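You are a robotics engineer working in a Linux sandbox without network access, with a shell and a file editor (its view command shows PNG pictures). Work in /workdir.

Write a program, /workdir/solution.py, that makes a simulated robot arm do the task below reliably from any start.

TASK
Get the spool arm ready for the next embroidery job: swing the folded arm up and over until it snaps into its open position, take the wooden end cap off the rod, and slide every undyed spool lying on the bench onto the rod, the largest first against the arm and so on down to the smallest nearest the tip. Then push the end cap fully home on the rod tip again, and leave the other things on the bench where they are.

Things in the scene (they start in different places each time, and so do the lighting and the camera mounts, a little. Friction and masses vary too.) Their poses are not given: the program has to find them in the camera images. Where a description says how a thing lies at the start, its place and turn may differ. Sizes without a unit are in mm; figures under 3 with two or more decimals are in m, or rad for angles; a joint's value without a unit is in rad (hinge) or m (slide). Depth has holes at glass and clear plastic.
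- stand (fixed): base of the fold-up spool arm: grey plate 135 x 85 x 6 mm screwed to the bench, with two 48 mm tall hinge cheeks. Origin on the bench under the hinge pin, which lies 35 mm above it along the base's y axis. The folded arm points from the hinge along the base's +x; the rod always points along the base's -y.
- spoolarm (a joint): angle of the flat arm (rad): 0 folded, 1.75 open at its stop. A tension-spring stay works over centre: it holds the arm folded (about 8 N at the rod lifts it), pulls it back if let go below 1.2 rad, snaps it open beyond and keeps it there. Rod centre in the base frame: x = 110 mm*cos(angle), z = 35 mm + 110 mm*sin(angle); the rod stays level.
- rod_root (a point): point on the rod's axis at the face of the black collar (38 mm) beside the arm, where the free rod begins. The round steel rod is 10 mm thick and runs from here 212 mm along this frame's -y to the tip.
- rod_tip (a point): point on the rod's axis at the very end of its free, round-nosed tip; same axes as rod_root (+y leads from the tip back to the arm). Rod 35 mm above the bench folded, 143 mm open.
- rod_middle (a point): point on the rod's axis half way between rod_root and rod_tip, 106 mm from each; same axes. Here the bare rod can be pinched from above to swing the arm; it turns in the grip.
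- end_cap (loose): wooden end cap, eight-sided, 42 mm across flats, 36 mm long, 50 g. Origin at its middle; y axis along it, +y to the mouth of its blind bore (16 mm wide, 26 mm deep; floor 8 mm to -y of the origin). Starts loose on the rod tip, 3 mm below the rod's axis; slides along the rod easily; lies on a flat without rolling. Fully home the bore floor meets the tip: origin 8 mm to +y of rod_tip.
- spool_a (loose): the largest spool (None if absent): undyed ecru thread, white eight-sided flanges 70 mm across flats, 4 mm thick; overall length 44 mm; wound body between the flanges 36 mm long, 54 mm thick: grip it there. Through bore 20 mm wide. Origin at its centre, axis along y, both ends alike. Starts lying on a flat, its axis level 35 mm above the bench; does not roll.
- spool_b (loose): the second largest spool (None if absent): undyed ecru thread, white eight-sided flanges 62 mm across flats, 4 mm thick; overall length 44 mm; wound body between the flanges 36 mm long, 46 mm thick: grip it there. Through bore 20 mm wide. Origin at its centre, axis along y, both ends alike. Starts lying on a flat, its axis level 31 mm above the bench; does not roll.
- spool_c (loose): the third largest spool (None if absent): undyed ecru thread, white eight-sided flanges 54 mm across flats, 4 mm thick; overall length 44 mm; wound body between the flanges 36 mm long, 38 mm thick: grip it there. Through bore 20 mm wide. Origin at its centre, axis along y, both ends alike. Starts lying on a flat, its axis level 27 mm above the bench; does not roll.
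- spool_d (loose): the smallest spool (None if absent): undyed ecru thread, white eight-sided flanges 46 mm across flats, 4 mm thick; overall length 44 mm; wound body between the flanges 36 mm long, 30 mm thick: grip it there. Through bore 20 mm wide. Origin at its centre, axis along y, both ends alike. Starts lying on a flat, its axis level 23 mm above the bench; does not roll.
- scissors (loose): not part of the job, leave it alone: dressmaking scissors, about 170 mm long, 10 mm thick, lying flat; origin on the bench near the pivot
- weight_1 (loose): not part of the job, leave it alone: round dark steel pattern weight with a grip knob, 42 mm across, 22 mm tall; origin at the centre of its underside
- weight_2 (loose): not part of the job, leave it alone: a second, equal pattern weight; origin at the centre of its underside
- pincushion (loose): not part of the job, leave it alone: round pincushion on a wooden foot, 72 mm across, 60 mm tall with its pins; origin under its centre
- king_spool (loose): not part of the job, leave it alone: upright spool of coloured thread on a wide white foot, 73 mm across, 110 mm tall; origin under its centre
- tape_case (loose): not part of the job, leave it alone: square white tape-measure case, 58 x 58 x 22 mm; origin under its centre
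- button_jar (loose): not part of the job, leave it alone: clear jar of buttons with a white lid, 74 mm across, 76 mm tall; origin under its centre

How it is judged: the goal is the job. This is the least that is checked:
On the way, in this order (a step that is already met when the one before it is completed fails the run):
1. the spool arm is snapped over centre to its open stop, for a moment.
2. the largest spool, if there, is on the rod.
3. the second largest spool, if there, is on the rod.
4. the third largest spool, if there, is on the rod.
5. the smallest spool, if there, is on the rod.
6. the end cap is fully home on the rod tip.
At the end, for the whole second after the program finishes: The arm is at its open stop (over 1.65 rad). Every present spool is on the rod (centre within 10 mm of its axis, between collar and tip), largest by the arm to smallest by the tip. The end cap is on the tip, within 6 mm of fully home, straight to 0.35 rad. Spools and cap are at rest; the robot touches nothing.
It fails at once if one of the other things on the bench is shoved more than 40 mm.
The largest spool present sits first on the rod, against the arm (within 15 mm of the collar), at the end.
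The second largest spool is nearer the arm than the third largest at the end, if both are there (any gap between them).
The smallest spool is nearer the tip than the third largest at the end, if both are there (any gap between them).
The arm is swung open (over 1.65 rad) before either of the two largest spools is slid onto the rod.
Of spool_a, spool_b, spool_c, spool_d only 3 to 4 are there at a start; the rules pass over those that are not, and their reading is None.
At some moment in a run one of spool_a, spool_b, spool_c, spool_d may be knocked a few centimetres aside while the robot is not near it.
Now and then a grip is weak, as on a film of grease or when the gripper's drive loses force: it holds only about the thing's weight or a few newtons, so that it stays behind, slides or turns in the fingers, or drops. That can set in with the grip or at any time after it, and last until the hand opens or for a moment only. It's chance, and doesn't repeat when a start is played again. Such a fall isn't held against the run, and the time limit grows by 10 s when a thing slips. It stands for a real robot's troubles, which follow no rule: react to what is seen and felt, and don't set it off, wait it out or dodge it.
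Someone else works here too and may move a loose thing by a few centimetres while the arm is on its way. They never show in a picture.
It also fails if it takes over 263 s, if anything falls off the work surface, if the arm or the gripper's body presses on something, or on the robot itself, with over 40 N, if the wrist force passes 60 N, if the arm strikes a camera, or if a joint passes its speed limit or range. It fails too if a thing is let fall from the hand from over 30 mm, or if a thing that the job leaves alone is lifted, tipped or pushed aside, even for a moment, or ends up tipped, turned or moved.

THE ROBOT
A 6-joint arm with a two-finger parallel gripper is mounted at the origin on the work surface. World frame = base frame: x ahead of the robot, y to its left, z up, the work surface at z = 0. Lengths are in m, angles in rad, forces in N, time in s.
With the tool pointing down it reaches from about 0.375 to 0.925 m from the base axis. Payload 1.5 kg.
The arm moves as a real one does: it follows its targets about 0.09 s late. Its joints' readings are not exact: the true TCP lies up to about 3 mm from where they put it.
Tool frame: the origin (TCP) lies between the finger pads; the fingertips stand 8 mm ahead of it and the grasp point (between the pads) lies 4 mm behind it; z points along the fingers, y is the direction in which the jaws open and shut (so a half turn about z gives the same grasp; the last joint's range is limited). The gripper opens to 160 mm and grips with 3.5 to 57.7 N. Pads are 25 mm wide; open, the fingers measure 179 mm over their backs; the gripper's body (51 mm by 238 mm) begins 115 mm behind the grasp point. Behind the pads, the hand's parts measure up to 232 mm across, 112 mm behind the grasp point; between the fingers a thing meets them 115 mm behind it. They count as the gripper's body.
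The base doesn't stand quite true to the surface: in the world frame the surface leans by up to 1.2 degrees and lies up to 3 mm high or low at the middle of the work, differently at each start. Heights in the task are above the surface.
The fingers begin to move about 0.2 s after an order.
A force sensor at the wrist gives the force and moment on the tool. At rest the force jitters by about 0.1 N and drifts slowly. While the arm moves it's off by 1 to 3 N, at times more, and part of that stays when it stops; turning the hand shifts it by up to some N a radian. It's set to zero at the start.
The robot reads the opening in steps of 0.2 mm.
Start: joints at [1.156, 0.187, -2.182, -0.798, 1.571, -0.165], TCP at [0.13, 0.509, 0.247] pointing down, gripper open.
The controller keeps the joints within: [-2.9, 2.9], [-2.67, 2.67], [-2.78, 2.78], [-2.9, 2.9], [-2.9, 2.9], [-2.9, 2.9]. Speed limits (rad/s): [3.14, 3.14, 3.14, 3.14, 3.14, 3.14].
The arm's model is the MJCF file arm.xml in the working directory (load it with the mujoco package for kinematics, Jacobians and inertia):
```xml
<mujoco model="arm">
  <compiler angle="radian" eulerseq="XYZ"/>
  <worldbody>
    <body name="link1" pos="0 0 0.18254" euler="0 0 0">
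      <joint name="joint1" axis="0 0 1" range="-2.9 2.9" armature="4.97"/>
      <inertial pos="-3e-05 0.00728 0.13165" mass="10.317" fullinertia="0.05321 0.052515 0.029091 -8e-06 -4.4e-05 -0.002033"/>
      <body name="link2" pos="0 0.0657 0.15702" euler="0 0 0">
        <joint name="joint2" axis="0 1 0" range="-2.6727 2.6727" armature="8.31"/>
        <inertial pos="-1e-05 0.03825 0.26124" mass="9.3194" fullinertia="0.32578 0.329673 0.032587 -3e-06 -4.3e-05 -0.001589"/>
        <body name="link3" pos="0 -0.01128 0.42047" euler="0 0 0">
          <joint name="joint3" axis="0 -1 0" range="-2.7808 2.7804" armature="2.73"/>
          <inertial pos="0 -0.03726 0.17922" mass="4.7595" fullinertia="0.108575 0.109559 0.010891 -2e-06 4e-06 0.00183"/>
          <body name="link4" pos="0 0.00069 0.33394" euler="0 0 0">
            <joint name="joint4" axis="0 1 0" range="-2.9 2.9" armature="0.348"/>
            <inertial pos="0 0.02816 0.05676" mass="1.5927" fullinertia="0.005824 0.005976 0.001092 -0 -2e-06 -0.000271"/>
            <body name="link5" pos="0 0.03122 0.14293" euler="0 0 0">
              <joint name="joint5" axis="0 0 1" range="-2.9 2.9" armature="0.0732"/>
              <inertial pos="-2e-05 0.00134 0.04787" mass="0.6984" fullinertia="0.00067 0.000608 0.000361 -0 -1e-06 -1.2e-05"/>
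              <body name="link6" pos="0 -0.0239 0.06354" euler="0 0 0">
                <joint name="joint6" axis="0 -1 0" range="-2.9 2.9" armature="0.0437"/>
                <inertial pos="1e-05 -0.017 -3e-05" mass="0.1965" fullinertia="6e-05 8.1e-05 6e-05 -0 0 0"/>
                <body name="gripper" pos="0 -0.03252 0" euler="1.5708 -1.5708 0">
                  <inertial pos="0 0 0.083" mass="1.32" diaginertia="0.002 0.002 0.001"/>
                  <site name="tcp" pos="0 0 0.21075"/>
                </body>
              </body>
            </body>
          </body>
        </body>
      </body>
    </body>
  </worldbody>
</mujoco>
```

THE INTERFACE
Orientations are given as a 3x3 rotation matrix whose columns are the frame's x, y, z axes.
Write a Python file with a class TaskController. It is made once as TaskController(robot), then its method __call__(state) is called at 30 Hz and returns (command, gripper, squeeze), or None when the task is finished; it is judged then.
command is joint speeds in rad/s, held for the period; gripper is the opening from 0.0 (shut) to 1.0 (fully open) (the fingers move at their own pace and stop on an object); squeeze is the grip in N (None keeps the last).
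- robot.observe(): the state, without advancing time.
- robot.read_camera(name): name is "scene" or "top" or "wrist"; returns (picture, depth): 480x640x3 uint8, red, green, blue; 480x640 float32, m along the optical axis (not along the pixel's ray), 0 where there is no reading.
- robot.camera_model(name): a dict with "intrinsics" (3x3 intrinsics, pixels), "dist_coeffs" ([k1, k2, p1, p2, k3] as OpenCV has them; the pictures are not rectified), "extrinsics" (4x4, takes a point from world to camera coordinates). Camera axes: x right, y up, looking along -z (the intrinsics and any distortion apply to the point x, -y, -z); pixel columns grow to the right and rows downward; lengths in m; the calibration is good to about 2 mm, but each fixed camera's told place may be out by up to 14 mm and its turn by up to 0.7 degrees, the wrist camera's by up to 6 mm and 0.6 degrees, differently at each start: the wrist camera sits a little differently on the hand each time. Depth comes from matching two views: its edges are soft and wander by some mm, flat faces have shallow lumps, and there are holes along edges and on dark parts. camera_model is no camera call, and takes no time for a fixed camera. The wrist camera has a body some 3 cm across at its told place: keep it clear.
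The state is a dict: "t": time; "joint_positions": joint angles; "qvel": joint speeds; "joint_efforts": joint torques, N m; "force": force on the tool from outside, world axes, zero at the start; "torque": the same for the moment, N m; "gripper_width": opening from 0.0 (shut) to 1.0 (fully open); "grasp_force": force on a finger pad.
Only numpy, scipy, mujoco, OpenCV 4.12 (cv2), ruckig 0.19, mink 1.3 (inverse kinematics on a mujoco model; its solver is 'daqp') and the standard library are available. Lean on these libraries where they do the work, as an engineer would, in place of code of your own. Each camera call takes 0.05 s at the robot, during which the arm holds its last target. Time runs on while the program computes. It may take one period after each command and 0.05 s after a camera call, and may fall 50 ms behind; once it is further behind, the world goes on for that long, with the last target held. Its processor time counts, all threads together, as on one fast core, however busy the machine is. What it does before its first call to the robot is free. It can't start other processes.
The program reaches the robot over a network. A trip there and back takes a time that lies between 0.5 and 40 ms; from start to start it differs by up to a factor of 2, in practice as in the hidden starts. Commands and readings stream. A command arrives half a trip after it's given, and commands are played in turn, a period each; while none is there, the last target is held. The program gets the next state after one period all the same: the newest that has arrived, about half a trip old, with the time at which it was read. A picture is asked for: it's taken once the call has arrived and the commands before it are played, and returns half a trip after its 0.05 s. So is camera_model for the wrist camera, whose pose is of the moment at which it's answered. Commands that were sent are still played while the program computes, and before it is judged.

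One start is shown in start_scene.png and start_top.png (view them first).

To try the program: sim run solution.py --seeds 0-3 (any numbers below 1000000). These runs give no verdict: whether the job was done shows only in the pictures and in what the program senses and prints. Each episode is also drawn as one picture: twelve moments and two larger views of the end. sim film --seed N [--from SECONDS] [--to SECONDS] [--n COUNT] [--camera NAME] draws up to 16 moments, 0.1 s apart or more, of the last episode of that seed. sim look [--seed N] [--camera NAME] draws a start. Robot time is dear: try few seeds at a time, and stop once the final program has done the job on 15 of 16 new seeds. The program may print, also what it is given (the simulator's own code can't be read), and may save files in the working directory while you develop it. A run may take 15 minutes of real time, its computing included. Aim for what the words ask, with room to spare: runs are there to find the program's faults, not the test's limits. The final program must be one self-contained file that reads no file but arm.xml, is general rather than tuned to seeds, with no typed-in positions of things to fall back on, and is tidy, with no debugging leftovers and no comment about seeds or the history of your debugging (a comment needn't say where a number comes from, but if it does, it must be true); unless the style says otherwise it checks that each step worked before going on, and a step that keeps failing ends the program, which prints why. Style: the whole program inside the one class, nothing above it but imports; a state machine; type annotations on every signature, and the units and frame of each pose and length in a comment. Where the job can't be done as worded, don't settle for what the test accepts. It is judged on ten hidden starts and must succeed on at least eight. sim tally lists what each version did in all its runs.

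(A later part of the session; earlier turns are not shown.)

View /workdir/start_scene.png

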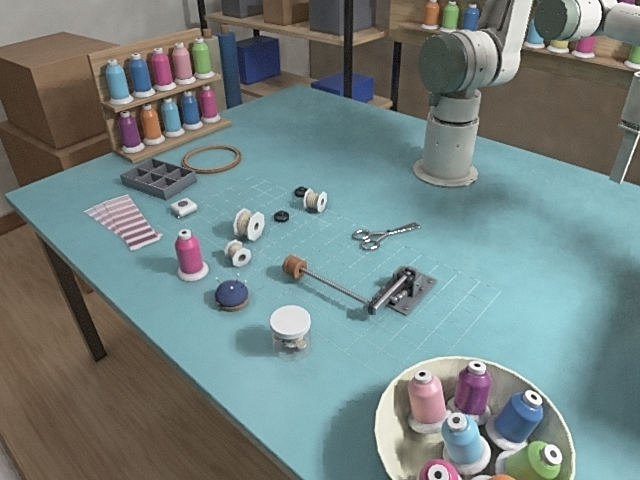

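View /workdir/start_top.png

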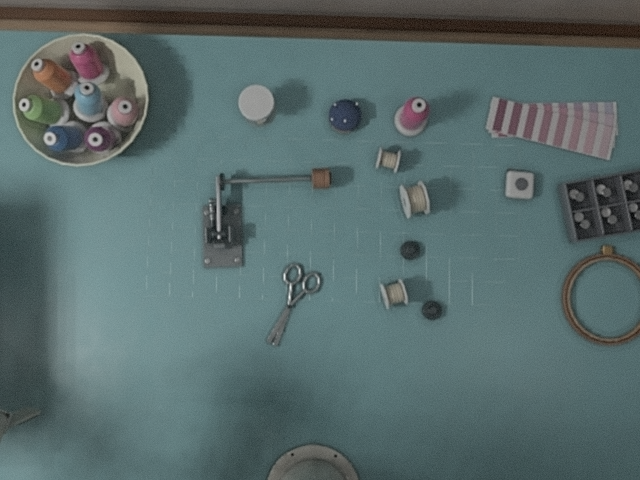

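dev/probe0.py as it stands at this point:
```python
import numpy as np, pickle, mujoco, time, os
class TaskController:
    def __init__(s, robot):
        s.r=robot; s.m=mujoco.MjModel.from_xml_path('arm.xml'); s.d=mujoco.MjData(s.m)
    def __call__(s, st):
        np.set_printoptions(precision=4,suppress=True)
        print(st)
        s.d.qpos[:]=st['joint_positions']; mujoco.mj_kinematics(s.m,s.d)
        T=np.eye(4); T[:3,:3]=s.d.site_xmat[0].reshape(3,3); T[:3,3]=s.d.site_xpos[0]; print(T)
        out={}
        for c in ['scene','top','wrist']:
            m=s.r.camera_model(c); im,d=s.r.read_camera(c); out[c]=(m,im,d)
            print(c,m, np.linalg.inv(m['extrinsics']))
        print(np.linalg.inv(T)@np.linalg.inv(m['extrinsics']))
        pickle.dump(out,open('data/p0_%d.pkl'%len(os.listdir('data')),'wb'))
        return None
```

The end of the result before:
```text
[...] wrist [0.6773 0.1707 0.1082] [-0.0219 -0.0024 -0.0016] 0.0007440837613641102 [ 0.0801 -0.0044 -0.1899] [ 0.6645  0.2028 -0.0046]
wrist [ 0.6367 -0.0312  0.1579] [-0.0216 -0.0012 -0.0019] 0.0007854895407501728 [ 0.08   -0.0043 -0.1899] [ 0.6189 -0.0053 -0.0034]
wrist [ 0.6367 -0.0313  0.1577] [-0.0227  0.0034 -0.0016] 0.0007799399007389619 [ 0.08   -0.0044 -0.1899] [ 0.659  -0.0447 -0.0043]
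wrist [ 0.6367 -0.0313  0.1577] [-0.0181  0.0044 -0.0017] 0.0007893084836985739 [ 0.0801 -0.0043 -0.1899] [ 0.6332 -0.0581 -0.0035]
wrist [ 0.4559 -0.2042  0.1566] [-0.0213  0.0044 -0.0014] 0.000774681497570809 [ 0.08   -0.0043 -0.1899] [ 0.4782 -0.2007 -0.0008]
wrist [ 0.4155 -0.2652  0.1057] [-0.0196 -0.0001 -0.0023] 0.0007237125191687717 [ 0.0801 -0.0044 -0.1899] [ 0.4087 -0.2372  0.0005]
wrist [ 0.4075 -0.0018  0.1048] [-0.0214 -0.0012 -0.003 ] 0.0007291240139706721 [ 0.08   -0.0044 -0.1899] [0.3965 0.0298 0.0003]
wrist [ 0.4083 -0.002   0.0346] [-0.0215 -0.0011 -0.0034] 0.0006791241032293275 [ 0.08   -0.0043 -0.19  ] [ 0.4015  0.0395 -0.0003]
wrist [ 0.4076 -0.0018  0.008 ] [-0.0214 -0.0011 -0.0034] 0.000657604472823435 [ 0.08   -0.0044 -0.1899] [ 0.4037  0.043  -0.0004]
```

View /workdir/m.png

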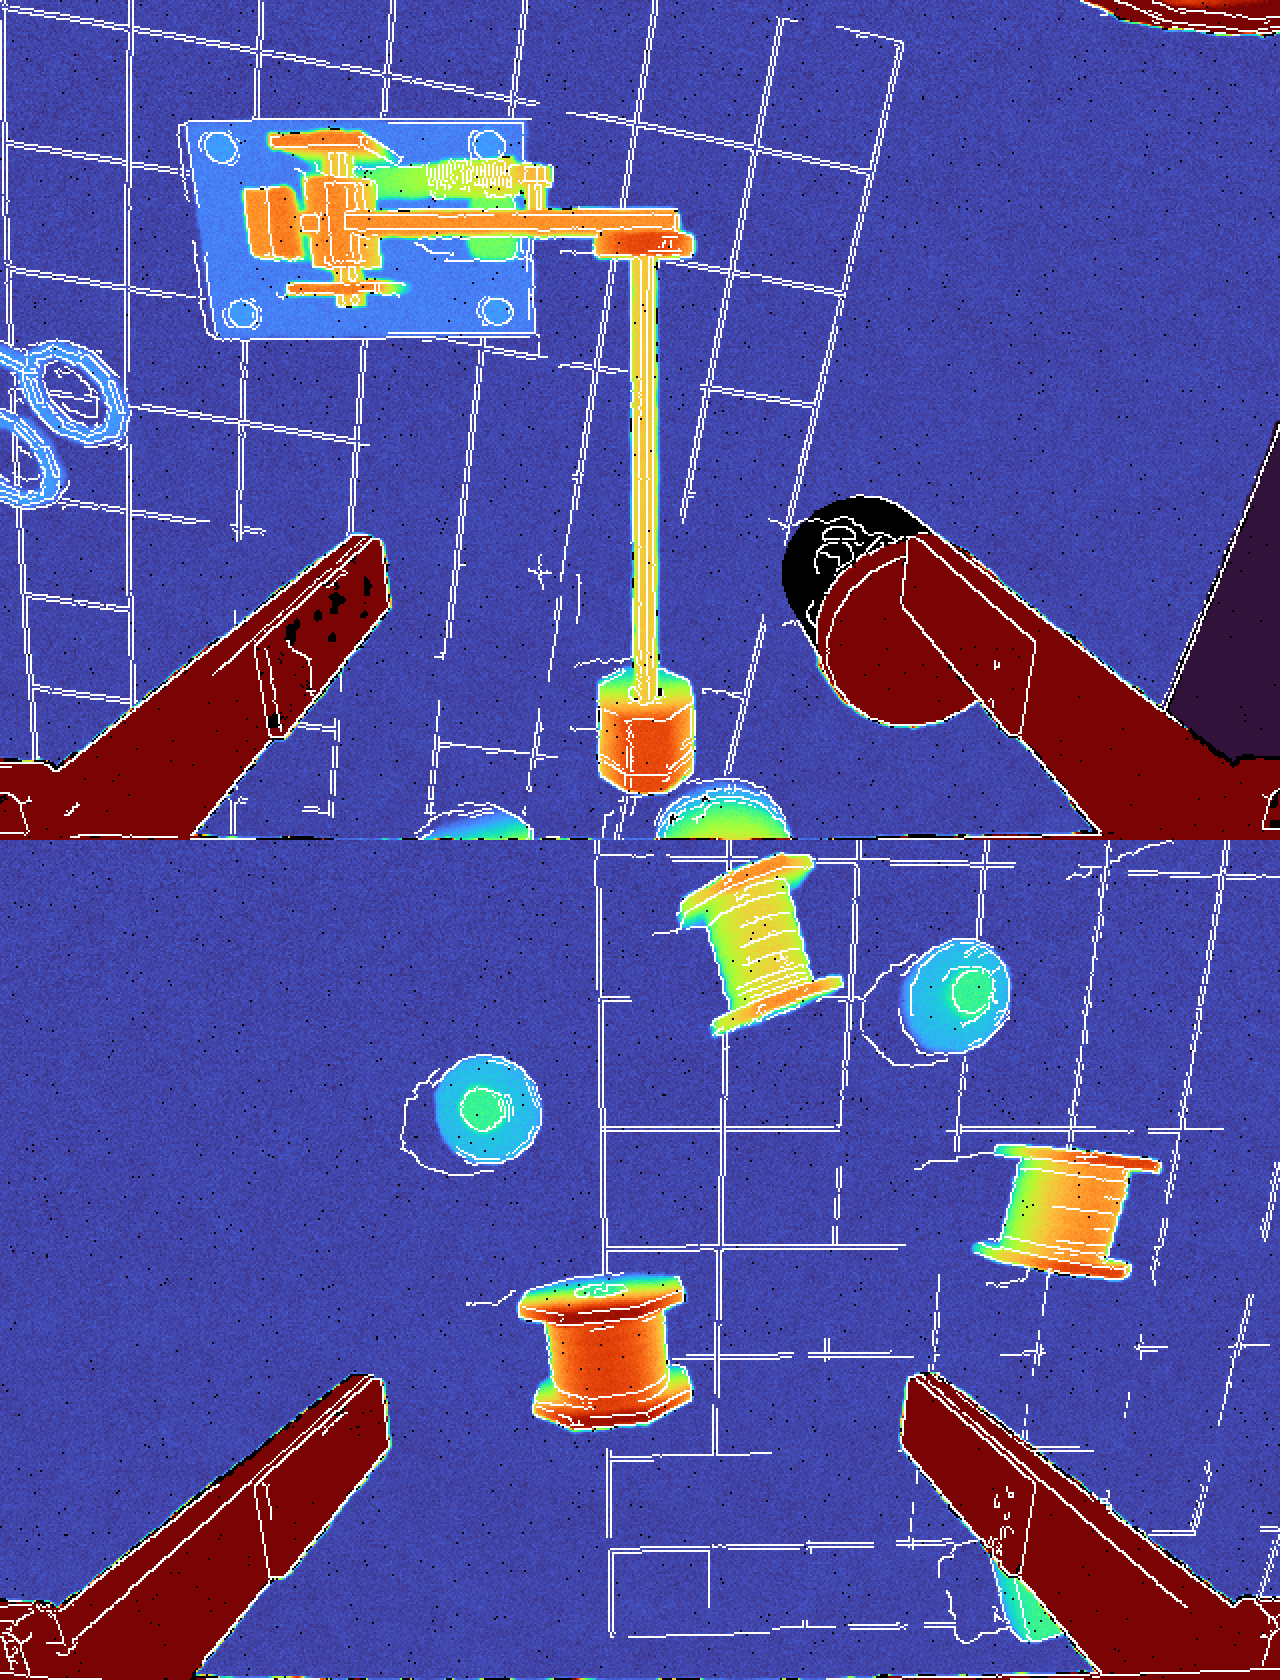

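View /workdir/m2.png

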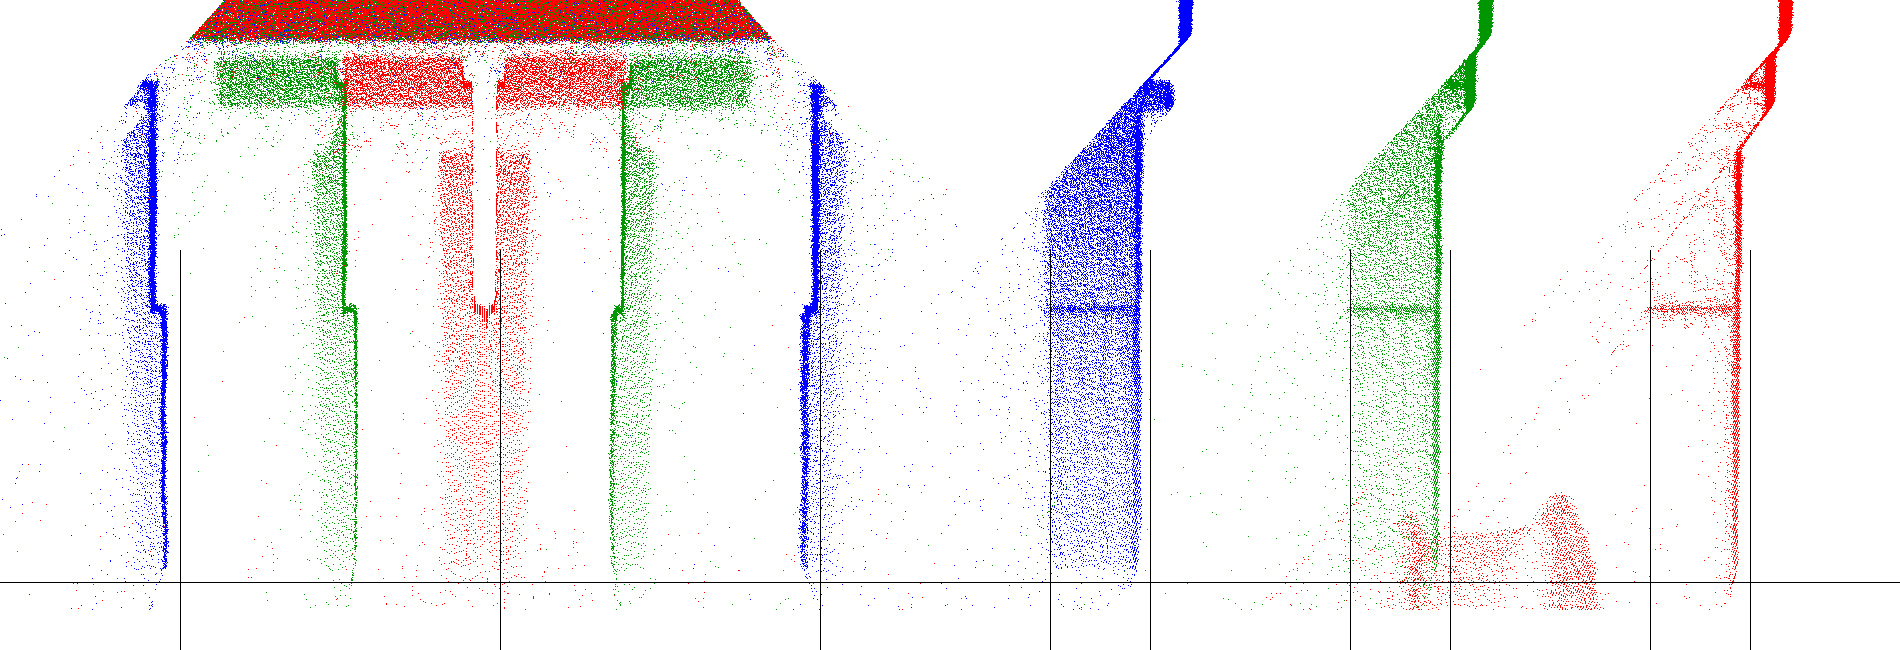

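```bash
cd /workdir; cat > dev/probe0.py <<'E'
import numpy as np, pickle, mujoco, time, os
class TaskController:
    def __init__(s, robot):
        s.r=robot
    def __call__(s, st):
        out={'st':dict(st)}
        for c in ['top','wrist']:
            m=s.r.camera_model(c); im,d=s.r.read_camera(c); out[c]=(m,im,d)
        pickle.dump(out,open('data/s_%d.pkl'%time.time_ns(),'wb'))
        return None
E
sim run dev/probe0.py --seeds 2-13 | grep -c ran
cat > dev/v3.py <<'E'
import pickle,cv2,numpy as np,glob
a=[pickle.load(open(f,'rb')) for f in sorted(glob.glob('data/s_*'))]
ims=[o['top'][1][60:380,100:560,::-1] for o in a]
cv2.imwrite('m.png',np.vstack([np.hstack(ims[i:i+4]) for i in range(0,12,4)]))
ims=[]
for o in a:
    im=cv2.blur(o['top'][1][60:380,100:560],(2,2)).astype(float); w=(im[...,0]-im[...,2])/im.sum(-1)
    ims.append(cv2.applyColorMap(np.clip((w+.15)/.4*255,0,255).astype('u1'),cv2.COLORMAP_TURBO))
    print(np.median(im.reshape(-1,3),0),np.median(o['wrist'][1].reshape(-1,3),0))
cv2.imwrite('m2.png',np.vstack([np.hstack(ims[i:i+4]) for i in range(0,12,4)]))
log,pics=pickle.load(open('data/p1.pkl','rb'))
cv2.imwrite('m3.png',cv2.resize(np.hstack([pics[3][2][310:410,270:370],pics[6][2][80:180,340:440],pics[7][2][120:220,165:265],pics[8][2][280:380,215:315]])[...,::-1],None,fx=4,fy=4,interpolation=cv2.INTER_CUBIC))
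E
python dev/v3.py
```

View /workdir/m.png

View /workdir/m2.png

View /workdir/m3.png

```text
12
[ 95. 122. 123.] [ 94. 128. 131.]
[ 95. 120. 122.] [109. 147. 155.]
[103. 128. 129.] [103. 138. 146.]
[100. 125. 125.] [106. 142. 151.]
[ 94. 118. 119.] [ 97. 133. 137.]
[102. 128. 130.] [100. 137. 144.]
[102. 128. 128.] [ 99. 135. 140.]
[ 95. 120. 120.] [ 99. 136. 143.]
[ 96. 120. 121.] [111. 150. 155.]
[100. 128. 129.] [ 97. 132. 136.]
[107. 133. 133.] [101. 138. 145.]
[ 94. 120. 121.] [105. 141. 145.]
```

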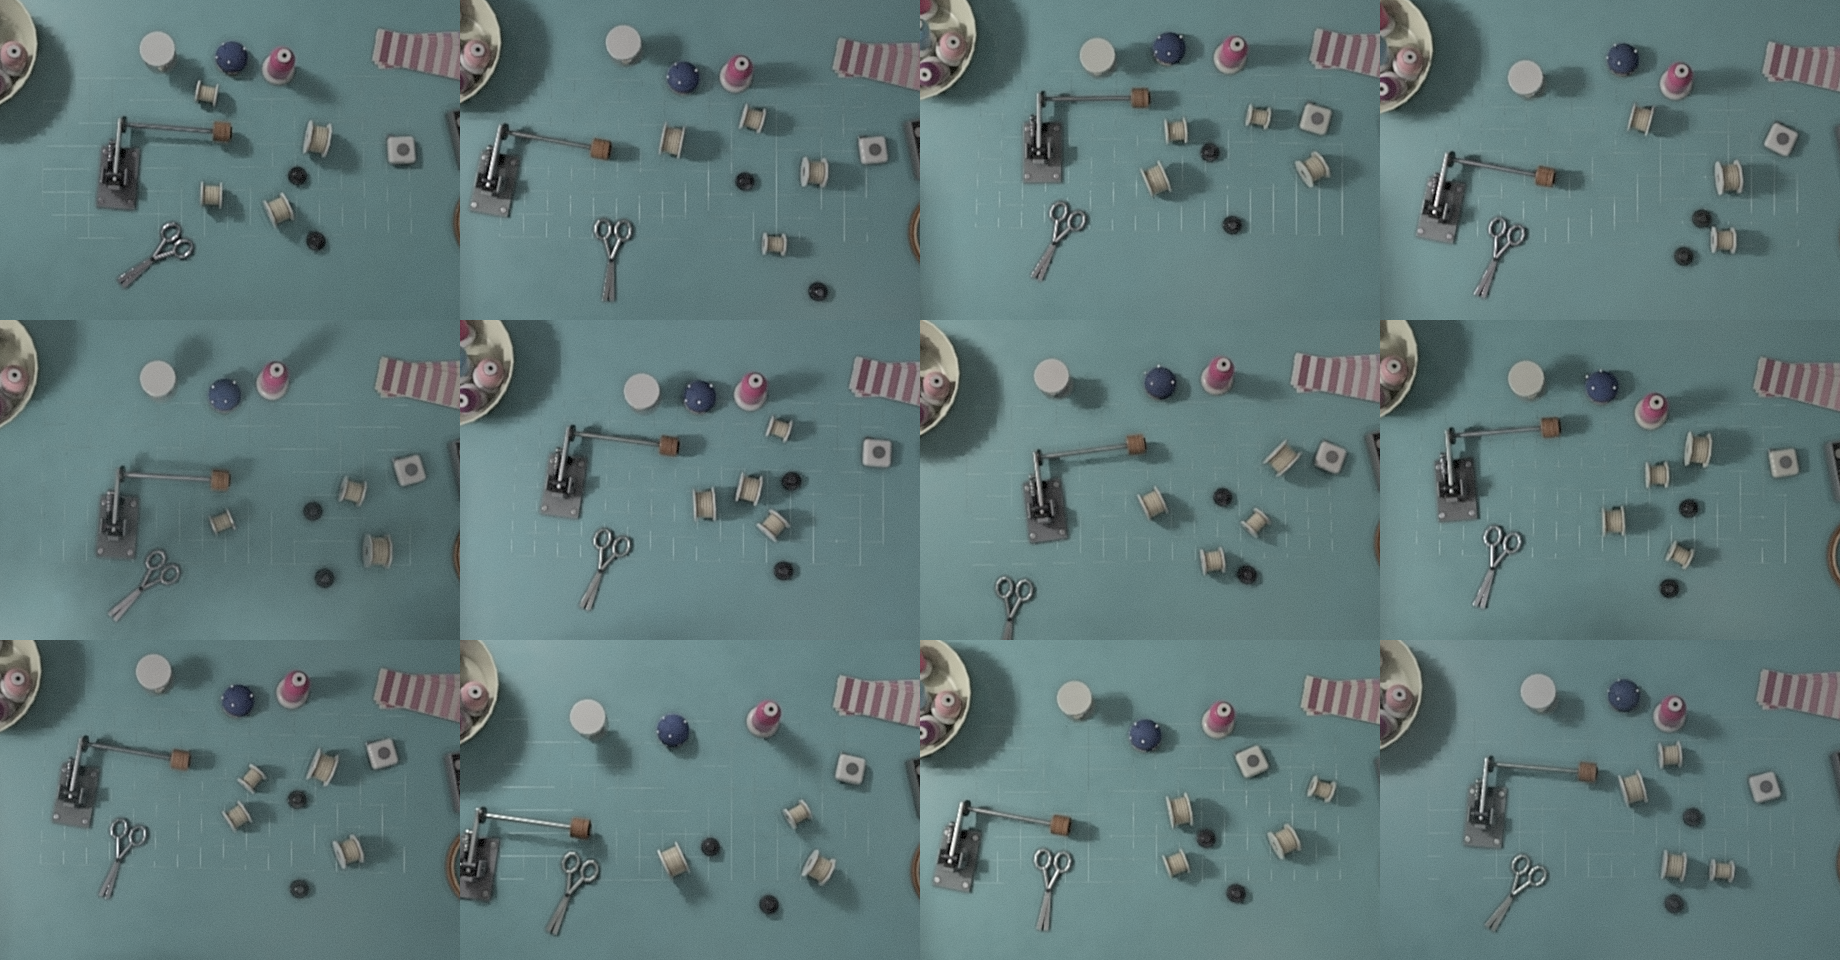

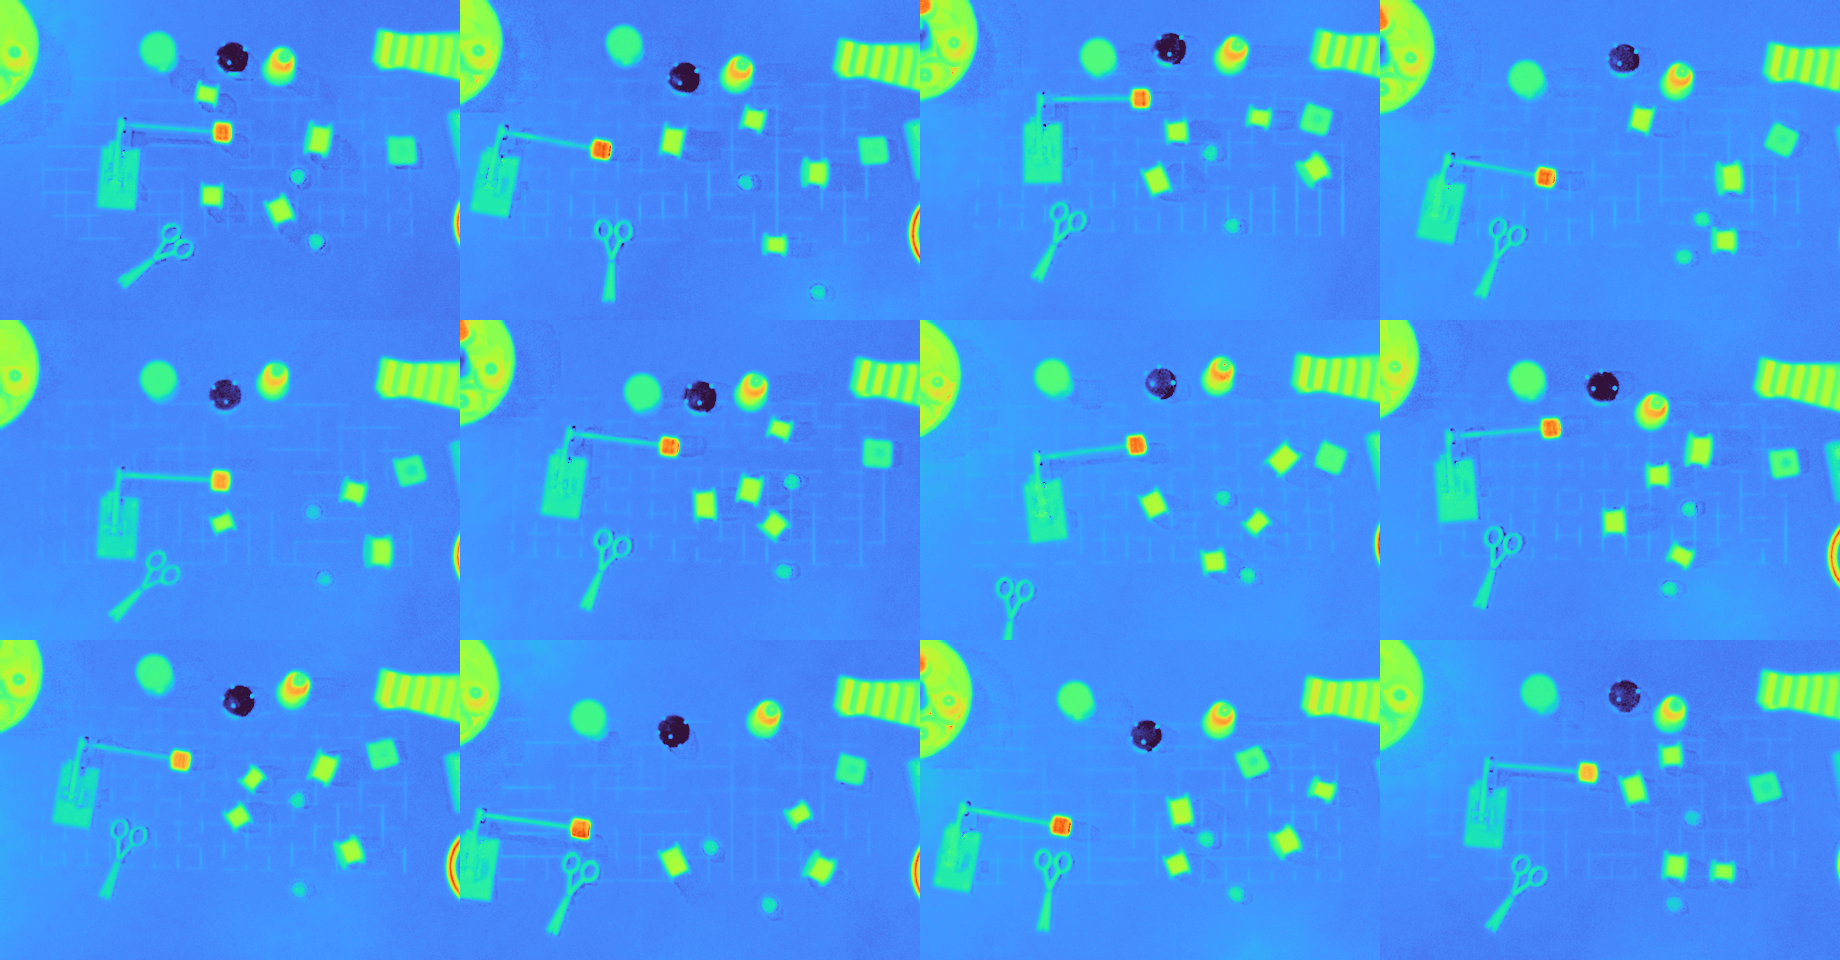

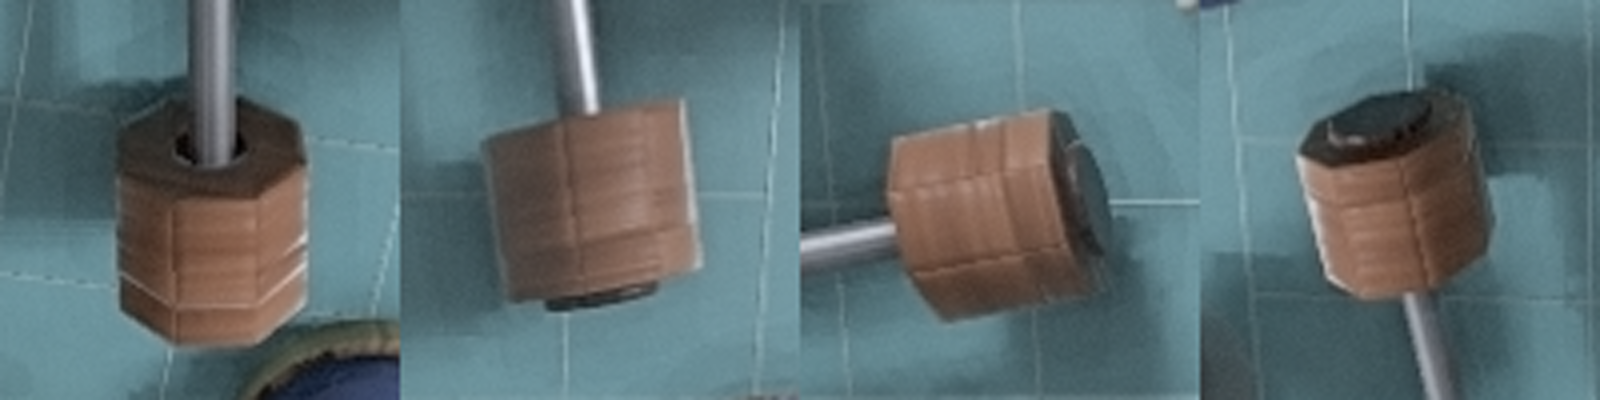

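```bash
cd /workdir; cat > solution.py <<'E'
from collections import Counter
from collections.abc import Callable, Generator, Iterator
from typing import Any

import cv2
import mink
import mujoco
import numpy as np
import ruckig
from scipy.optimize import least_squares
from scipy.spatial import cKDTree
from scipy.spatial.transform import Rotation


class TaskController:
    """Opens the spool arm, threads the spools largest first and puts the end cap back.

    A state machine: each `_state_*` method is a generator that yields one joint-speed command
    per period and returns the name of the next state. A check that fails raises RuntimeError,
    which leads to the `recover` state, or ends the program if the step keeps failing.

    Units are m, rad, N and s. A pose is a 4x4 matrix. Poses, points and directions are in the
    bench frame (the robot's base frame, levelled so that the bench is z = 0) unless a comment
    names another:
      tool frame   origin at the TCP, z along the fingers, y the jaws, +x the camera's side
      item frame   origin at the middle of a spool or the cap, y its axis (cap: +y to the mouth)
      rod frame    origin on the rod's axis at the collar, -y to the tip, z up
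    A "view" is a dict made by `_view` from one picture, a "grasp" a dict made by `_grasps`.
    """

    Steps = Generator[np.ndarray, None, Any]

    PERIOD = 1 / 30  # s
    MAX_FAILURES = 4  # of one step on one item

    # The stand: lengths in m, angles in rad.
    ARM_LENGTH = 0.110
    HINGE_HEIGHT = 0.035
    OPEN_ANGLE = 1.75
    ROD_LENGTH = 0.212
    ROD_RADIUS = 0.005

    # The items, largest spool first, in m: half the width across flats, the radius where it
    # is gripped, half the length, and the radius of the bore.
    CAP = "end_cap"
    ITEMS = {
        "spool_a": {"flat": 0.035, "body": 0.027, "half": 0.022, "bore": 0.010},
        "spool_b": {"flat": 0.031, "body": 0.023, "half": 0.022, "bore": 0.010},
        "spool_c": {"flat": 0.027, "body": 0.019, "half": 0.022, "bore": 0.010},
        "spool_d": {"flat": 0.023, "body": 0.015, "half": 0.022, "bore": 0.010},
        "end_cap": {"flat": 0.021, "body": 0.021, "half": 0.018, "bore": 0.008},
    }
    FLANGE = 0.004  # m, thickness
    CAP_FLOOR = 0.008  # m from the cap's middle to the floor of its bore
    CAP_BOSS = (0.013, 0.003)  # m, radius and height of the metal disc on the closed end

    # The hand, in m in the tool frame.
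    MAX_OPENING = 0.160
    FINGERTIP = 0.008  # z
    PAD_TOP = -0.060  # z
    PAD_HALF_WIDTH = 0.0125  # x
    PAD_THICKNESS = 0.003  # y
    GRASP_DEPTH = 0.004  # from the TCP back to the grasp point
    SQUEEZE = 22.0  # N

    STAGING = 0.060  # m from the rod tip to the middle of an item waiting to be threaded
    CRUISE_HEIGHT = 0.26  # m, a TCP height at which a held item clears the loaded rod
    UP = np.array([0.0, 0.0, 1.0])

    def __init__(self, robot: Any) -> None:
        self.robot = robot
        self.model = mujoco.MjModel.from_xml_path("arm.xml")
        self.solver = mink.Configuration(self.model)
        self.tcp_task = mink.FrameTask("tcp", "site", position_cost=1.0, orientation_cost=1.0)
        self.joint_limits = [mink.ConfigurationLimit(self.model)]
        self.surfaces = {name: self._sample_surface(name) for name in self.ITEMS}  # item frame

        self.state: dict[str, Any] = {}
        self.joints = np.zeros(6)  # rad, the target that the commands have added up to
        self.park_joints = np.zeros(6)  # rad, out of the fixed cameras' way
        self.opening = self.MAX_OPENING  # m, ordered

        self.bench = np.eye(4)  # pose of the bench frame in the base frame
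        self.mount = np.eye(4)  # pose of the wrist camera in the tool frame
        self.cameras: dict[str, dict[str, Any]] = {}
        self.top_shift = np.zeros(3)  # m, brings the top camera into line with the wrist camera
        self.clutter = np.zeros((0, 3))  # m, points on everything seen on the bench
        self.hinge = np.eye(4)  # pose with the rod frame's axes, on the hinge axis by the collar
        self.rod = np.eye(4)  # pose of the rod frame
        self.angle = 0.0  # rad, of the spool arm

        self.poses: dict[str, np.ndarray] = {}  # where each item was last seen
        self.queue: list[str] = []  # the items to go on the rod, in order
        self.threaded: list[str] = []  # those that are on it and home
        self.is_open = False
        self.is_uncapped = False
        self.item = self.CAP  # the one being worked on
        self.in_hand: np.ndarray | None = None  # pose of the held item in the tool frame
        self.grip_width = 0.0  # m, of the present grip when it was made
        self.machine = self._run()

    def __call__(self, state: dict[str, Any]) -> tuple[np.ndarray, float, float] | None:
        self.state = state
        speeds = next(self.machine, None)
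        if speeds is None:
            return None
        return speeds, self.opening / self.MAX_OPENING, self.SQUEEZE

    # ------------------------------------------------------------------ state machine

    def _run(self) -> Steps:
        states = {
            "calibrate": self._state_calibrate,
            "survey": self._state_survey,
            "find_stand": self._state_find_stand,
            "choose": self._state_choose,
            "swing": self._state_swing,
            "uncap": self._state_uncap,
            "pick": self._state_pick,
            "put_down": self._state_put_down,
            "thread": self._state_thread,
            "reseat": self._state_reseat,
            "check_rod": self._state_check_rod,
            "recover": self._state_recover,
        }
        failures: Counter[tuple[str, str]] = Counter()
        name = "calibrate"
        while name != "done":
            try:
                name = yield from states[name]()
            except RuntimeError as error:
                print(f"{self.state['t']:.1f} s: {name} ({self.item}) failed: {error}")
                failures[name, self.item] += 1
                if failures[name, self.item] > self.MAX_FAILURES:
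                    print(f"Giving up: {name} keeps failing: {error}")
                    return
                name = name if name in ("calibrate", "survey") else "recover"
        print(f"{self.state['t']:.1f} s: done, on the rod: {', '.join(self.threaded)}")

    def _state_calibrate(self) -> Steps:
        """Finds the wrist camera's true place on the hand, and the lean of the bench."""
        yield from self._wait(0.2)
        self.joints = np.array(self.state["joint_positions"])
        self.park_joints = self.joints.copy()
        for name in ("top", "scene", "wrist"):
            self.cameras[name] = self._load_camera(name)
        self.bench = np.eye(4)
        self.mount = np.linalg.inv(self._tool()) @ self.cameras["wrist"]["pose"]
        self.mount = self._fit_fingers(self._view("wrist")) @ self.mount
        self.bench = self._view("wrist")["floor"]
        return "survey"

    def _state_survey(self) -> Steps:
        """Parks the arm and finds the loose items with the fixed cameras."""
        yield from self._travel(self._forward(self.park_joints))
        yield from self._settle()
        view = self._view("top")
        self.clutter = self._obstacle_points(view)
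        found = self._detect(view)
        if not self.queue:
            spools = [name for name in self.ITEMS if name in found and name != self.CAP]
            if len(spools) < 3 or self.CAP not in found:
                raise RuntimeError(f"expected the cap and 3 or 4 spools, saw {sorted(found)}")
            self.rod = self._rod_beside_cap(view, found[self.CAP][:3, 3])
            self.poses = found
            return "find_stand"
        if self.item not in found:
            found = self._detect(self._view("scene")) | found
        self.poses |= {name: pose for name, pose in found.items() if name not in self.threaded}
        return "choose"

    def _state_find_stand(self) -> Steps:
        """Measures the folded rod from close by; the hinge follows from it."""
        self.opening = self.MAX_OPENING
        yield from self._travel(self._over_rod(0.55 * self.ROD_LENGTH, 0.085))
        yield from self._settle()
        self.bench = self.bench @ self._view("wrist")["floor"]
        view = self._view("wrist")
        cap = self._detect(view, self.poses[self.CAP][:3, 3]).get(self.CAP)
        if cap is None:
            raise RuntimeError("the wrist camera does not see the cap on the rod")
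        shift = (cap - self.poses[self.CAP])[:3, 3] * [1, 1, 0]
        self.rod = self._rod_beside_cap(view, cap[:3, 3])
        self.rod = self._fit_rod(view, 0.015, 0.165, turn=True)
        self.rod = self._fit_collar(view)
        self.hinge = self.rod @ self._shift([-self.ARM_LENGTH, 0, 0])

        self.top_shift += shift
        self.clutter += shift
        self.poses = {name: self._shift(shift) @ pose for name, pose in self.poses.items()}
        self._update_clutter(view)
        self.queue = [name for name in self.ITEMS if name in self.poses]
        print(f"{self.state['t']:.1f} s: to go on the rod: {', '.join(self.queue)}")
        return "choose"

    def _state_choose(self) -> Steps:
        """Picks the next step. Spools that the open rod would cover are moved out first."""
        yield np.zeros(6)
        if not self.is_open:
            for count, name in enumerate(self.queue[:-1]):
                if self._under_open_rod(self.poses[name], self.queue[:count]):
                    self.item = name
                    return "pick"
            self.item = self.CAP
            return "swing"
        if not self.is_uncapped:
            self.item = self.CAP
            return "uncap"
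        self.item = self.queue[len(self.threaded)]
        return "pick"

    def _state_swing(self) -> Steps:
        """Pinches the rod, carries it round the hinge to the stop and measures it there."""
        yield from self._measure_arm()
        if self.angle < self.OPEN_ANGLE - 0.05:
            pinch = self._plan_pinch()
            self.opening = 0.034
            yield from self._travel(self._shift(0.035 * self.UP) @ pinch)
            yield from self._approach(pinch)
            yield from self._grip(2 * self.ROD_RADIUS)
            yield from self._follow_arc(pinch)
            yield from self._release(0.050)
            self.clutter = self.clutter[~self._on_arm(self.clutter)]
            self.angle = self.OPEN_ANGLE
            self.rod = self._rod_at(self.angle)
            yield from self._retreat(0.05)
            yield from self._measure_arm()
        if self.angle < self.OPEN_ANGLE - 0.05:
            raise RuntimeError(f"the arm stands at {self.angle:.2f} rad, not at its stop")
        self.is_open = True
        print(f"{self.state['t']:.1f} s: arm open at {self.angle:.2f} rad")
        return "choose"

    def _state_uncap(self) -> Steps:
        """Pulls the cap straight off the rod."""
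        cap = yield from self._find_on_rod(self.CAP, self._home(self.CAP))
        if cap is None:
            self.is_uncapped = True
            raise RuntimeError("the cap is no longer on the rod")
        yield from self._grip_on_rod(cap)
        yield from self._slide(self._station(cap) - self.ROD_LENGTH - 0.030, 0.03, 12.0)
        yield from self._glide(self._carry_to(self._on_axis(self.ROD_LENGTH + self.STAGING)), 0.1)
        yield from self._look_in_hand()
        self.is_uncapped = True
        return "put_down"

    def _state_pick(self) -> Steps:
        """Takes the item from the bench: ready to thread if possible, else to be moved."""
        yield from self._find_on_bench()
        for _ in range(4):
            grasp = self._plan_grasp()
            self.opening = grasp["opening"]
            yield from self._line_up(grasp["tool"], grasp["standoff"])
            planned_for = self.poses[self.item]
            self._locate((yield from self._look()))
            if np.linalg.norm((self.poses[self.item] - planned_for)[:3, 3]) < 0.004:
                checked = self._plan_grasp()
                if checked["kind"] == grasp["kind"] and self._turn(checked["tool"], grasp["tool"]) < 0.1:
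                    break
            yield from self._withdraw()
        else:
            raise RuntimeError("it does not stay where it was seen")

        self.opening = checked["opening"]
        yield from self._glide(checked["tool"] @ self._shift([0, 0, -checked["standoff"]]), 0.05)
        yield from self._approach(checked["tool"])
        yield from self._grip(checked["width"])
        self._take(self.poses[self.item])
        yield from self._retreat(0.04)
        yield from self._withdraw()
        yield from self._look_in_hand()
        return "thread" if self.is_uncapped and self._fit_to_thread() else "put_down"

    def _state_put_down(self) -> Steps:
        """Lays the held item on a free part of the bench, its axis along the rod."""
        for _ in range(3):
            place = self._plan_place()
            yield from self._travel(self._shift(0.05 * self.UP) @ place)
            view = yield from self._look_in_hand()
            centre = (place @ self.in_hand)[:3, 3]
            if not np.any(np.linalg.norm((self.clutter - centre)[:, :2], axis=1) < 0.05):
                break
        else:
            raise RuntimeError("no place stays free")
        place = self._resting_tool(centre, (place @ self.in_hand)[:3, 1] * [1, 1, 0])
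        place[2, 3] -= self._height(view, centre * [1, 1, 0])
        touched = yield from self._glide(self._shift(0.006 * self.UP) @ place, 0.03, 5.0)
        if not touched:
            yield from self._glide(self._shift(-0.002 * self.UP) @ place, 0.007, 2.5)
        self._check_grip()
        self.poses[self.item] = self._tool() @ self.in_hand
        yield from self._release(self.grip_width + 0.024)
        yield from self._retreat(0.07)
        self._locate((yield from self._look()))
        print(f"{self.state['t']:.1f} s: {self.item} laid down")
        return "choose"

    def _state_thread(self) -> Steps:
        """Lines the held item's bore up with the rod, both seen in one picture, and slides it on."""
        staging = self._on_axis(self.ROD_LENGTH + self.STAGING)
        yield from self._travel(self._carry_to(staging))
        view = yield from self._look_in_hand()
        if not self._fit_to_thread():
            return "put_down"
        bare = 2 * self.ITEMS["spool_a"]["half"] * len(self.threaded) + 0.006  # m, station
        self.rod = self._fit_rod(view, max(bare, 0.14), self.ROD_LENGTH - 0.007)

        mouth = self.ROD_LENGTH + self.ITEMS[self.item]["half"]  # m, station at first touch
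        yield from self._glide(self._carry_to(self._on_axis(mouth + 0.007)), 0.08, 8.0)
        yield from self._settle()
        self._check_grip()
        if (yield from self._slide(0.019, 0.012, 3.5)):
            raise RuntimeError("the bore missed the rod")
        yield from self._push_home()
        return "check_rod"

    def _state_reseat(self) -> Steps:
        """Grips an item that hangs on the rod short of home and pushes it the rest of the way."""
        yield from self._grip_on_rod(self.poses[self.item])
        yield from self._push_home()
        return "check_rod"

    def _state_check_rod(self) -> Steps:
        """Looks whether the item hangs at home; after the cap, whether everything does."""
        home = self._home(self.item)
        pose = yield from self._find_on_rod(self.item, home)
        if pose is None:
            return "survey"
        self.poses[self.item] = pose
        if self._station(pose) - home > (0.002 if self.item == self.CAP else 0.004):
            self.reseats += 1
            if self.reseats > self.MAX_FAILURES:
                raise RuntimeError("it does not stay at home")
            return "reseat"
        print(f"{self.state['t']:.1f} s: {self.item} is home")
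        if self.item == self.CAP:
            yield from self._travel(self._over_rod(0.65 * self.ROD_LENGTH, 0.10))
            view = yield from self._look()
            for name in self.threaded:
                if self._seen_on_rod(view, name, self._home(name), 0.010) is None:
                    raise RuntimeError(f"{name} is not at its place on the rod")
        self.threaded.append(self.item)
        return "done" if self.item == self.CAP else "choose"

    def _state_recover(self) -> Steps:
        """Gets the hand out of trouble without letting anything fall, then looks afresh."""
        yield from self._wait(0.4)
        tool = self._tool()
        if self.in_hand is not None and self._is_gripping():
            held = tool @ self.in_hand
            if self.is_open and self._off_axis(held) < 0.02:
                outside = self.ROD_LENGTH + self.STAGING
                yield from self._slide(min(self._station(held) - outside, 0.0), 0.04, 15.0)
            try:
                yield from self._look_in_hand()
                return "thread" if self.is_uncapped and self._fit_to_thread() else "put_down"
            except RuntimeError:
                if self._is_gripping():
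                    return "put_down"
        yield from self._release(max(self.opening, self._width() + 0.02))
        yield from self._retreat(0.07)
        yield from self._withdraw()
        if self.is_uncapped and self._off_axis(tool) < 0.03:
            return "check_rod"
        return "survey"

    # ------------------------------------------------------------------ steps shared by states

    def _measure_arm(self) -> Steps:
        """Looks at the rod from above and updates the arm's angle and the rod frame."""
        self.opening = 0.10
        yield from self._travel(self._over_rod(0.55 * self.ROD_LENGTH, 0.07))
        view = yield from self._look()
        points = self._transform(np.linalg.inv(self.hinge), view["points"][view["solid"]])
        radius = np.hypot(points[:, 0], points[:, 2])
        swept = (np.abs(radius - self.ARM_LENGTH) < 0.008) & (np.abs(points[:, 1] + 0.085) < 0.065)
        angles = np.arctan2(points[swept, 2] - self.ROD_RADIUS, points[swept, 0])
        counts, edges = np.histogram(angles, bins=40, range=(-0.1, 1.9))
        self.rod = self._rod_at(edges[np.argmax(counts)] + 0.025)
        self.rod = self._fit_rod(view, 0.015, 0.165, turn=True)
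        self.rod = self._fit_collar(view)
        root = self._transform(np.linalg.inv(self.hinge), self.rod[:3, 3])  # m, hinge frame
        self.angle = float(np.arctan2(root[2], root[0]))

    def _follow_arc(self, pinch: np.ndarray) -> Steps:
        """Carries the rod, held at tool pose `pinch`, to just short of the arm's stop.

        The radius gives way to the radial force, which takes up the error in the hinge's place.
        """
        rest = self._force()
        start = self._rod_at(self.angle)[:3, 3]
        give = 0.0  # m, radial
        sweep = self.OPEN_ANGLE - 0.035 - self.angle
        for (turned,) in self._profile([sweep], 0.4, 0.6):
            angle = self.angle + turned
            radial = self.hinge[:3, :3] @ [np.cos(angle), 0, np.sin(angle)]
            force = self._force() - rest
            give = np.clip(give + 0.0004 * (force @ radial) * self.PERIOD, -0.008, 0.008)
            if np.linalg.norm(force) > 35.0:
                raise RuntimeError("the arm resists")
            if self._width() < self.ROD_RADIUS:
                raise RuntimeError("the rod slipped out of the fingers")
            yield self._track(self._shift(self._rod_at(angle)[:3, 3] - start + give * radial) @ pinch)
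        yield from self._wait(0.2)

    def _find_on_bench(self) -> Steps:
        """Updates the item's pose from above, trying from the sides if it is hidden."""
        self.opening = 0.12
        pose = self.poses[self.item]
        along = pose[:3, 1] if abs(pose[2, 1]) < 0.7 else self.rod[:3, 1]
        if self.item != self.CAP and along @ self.rod[:3, 1] < 0:
            along = -along
        for side in (0.0, 0.08, -0.08):  # m, across the rod
            spot = pose[:3, 3] * [1, 1, 0] + side * self.rod[:3, 0]
            hovers = (
                self._upright(spot + height * self.UP, sign * along)
                for height in (0.14, 0.20, self.CRUISE_HEIGHT)
                for sign in (1, -1)
            )
            hover = next((h for h in hovers if self._can_reach(h, self.opening, self._obstacles(), 0.015)), None)
            if hover is None:
                continue
            yield from self._travel(hover)
            found = self._detect((yield from self._look()), pose[:3, 3])
            self.poses |= {name: seen for name, seen in found.items() if name in self.queue}
            if self.item in found:
                return
        raise RuntimeError("it is not where it was last seen")

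    def _find_on_rod(self, name: str, station: float) -> Steps:
        """Returns the pose of an item hanging on the rod at or beyond `station` (m), or None."""
        self.opening = 0.10
        yield from self._travel(self._over_rod(station, 0.07))
        view = yield from self._look()
        return self._seen_on_rod(view, name, station, self.ROD_LENGTH + 0.01 - station)

    def _grip_on_rod(self, pose: np.ndarray) -> Steps:
        """Grips the item hanging at `pose` and lifts it until its bore is free of the rod."""
        size = self.ITEMS[self.item]
        self.opening = 2 * size["body"] + 0.026
        tool = self._upright(pose[:3, 3] - self.GRASP_DEPTH * self.UP, self.rod[:3, 1])
        yield from self._travel(self._shift((size["flat"] + 0.022) * self.UP) @ tool)
        yield from self._approach(tool)
        yield from self._grip(2 * size["body"])
        self._take(pose)
        lift = self._on_axis(self._station(pose)) - pose[:3, 3]
        yield from self._glide(self._shift(lift) @ tool, 0.02)

    def _push_home(self) -> Steps:
        """Slides the held item along the rod until it is felt and seen to be home, and lets go."""
        home = self._home(self.item)
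        for _ in range(3):
            to_go = self._station(self._tool() @ self.in_hand) - home
            if to_go > 0.008:
                if (yield from self._slide(to_go - 0.006, 0.06, 12.0)):
                    raise RuntimeError("it jams on the rod")
                yield from self._wait(0.2)
            felt = yield from self._slide(min(to_go, 0.006) + 0.005, 0.006, 4.0)
            yield from self._look_in_hand()
            short = self._station(self._tool() @ self.in_hand) - home
            if short < (0.004 if felt else 0.001):
                break
        else:
            raise RuntimeError(f"it stops {1000 * short:.0f} mm short of home")
        size = self.ITEMS[self.item]
        play = size["bore"] - self.ROD_RADIUS
        yield from self._glide(self._shift(-(play - 0.001) * self.UP) @ self._target(), 0.008, 2.5)
        yield from self._release(2 * size["body"] + 0.030)
        yield from self._retreat(0.06)

    def _line_up(self, tool: np.ndarray, standoff: float) -> Steps:
        """Goes to `standoff` (m) behind tool pose `tool`; a slanted hand comes in along its axis."""
        near = tool @ self._shift([0, 0, -standoff])
        if tool[2, 2] < -0.98:
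            yield from self._travel(near)
            return
        back = (self.CRUISE_HEIGHT - 0.04 - tool[2, 3]) / -tool[2, 2]
        yield from self._travel(tool @ self._shift([0, 0, -back]))
        yield from self._glide(near, 0.12, 10.0)

    def _withdraw(self) -> Steps:
        """Backs a slanted hand out along its axis, the way it came in."""
        tool = self._target()
        if tool[2, 2] > -0.98:
            yield from self._retreat(max(self.CRUISE_HEIGHT - 0.04 - tool[2, 3], 0.0) / -tool[2, 2])

    def _approach(self, tool: np.ndarray) -> Steps:
        """Brings the open fingers round a thing, slowly enough to stop if they meet something."""
        yield from self._await_fingers()
        if (yield from self._glide(tool, 0.025, 5.0)):
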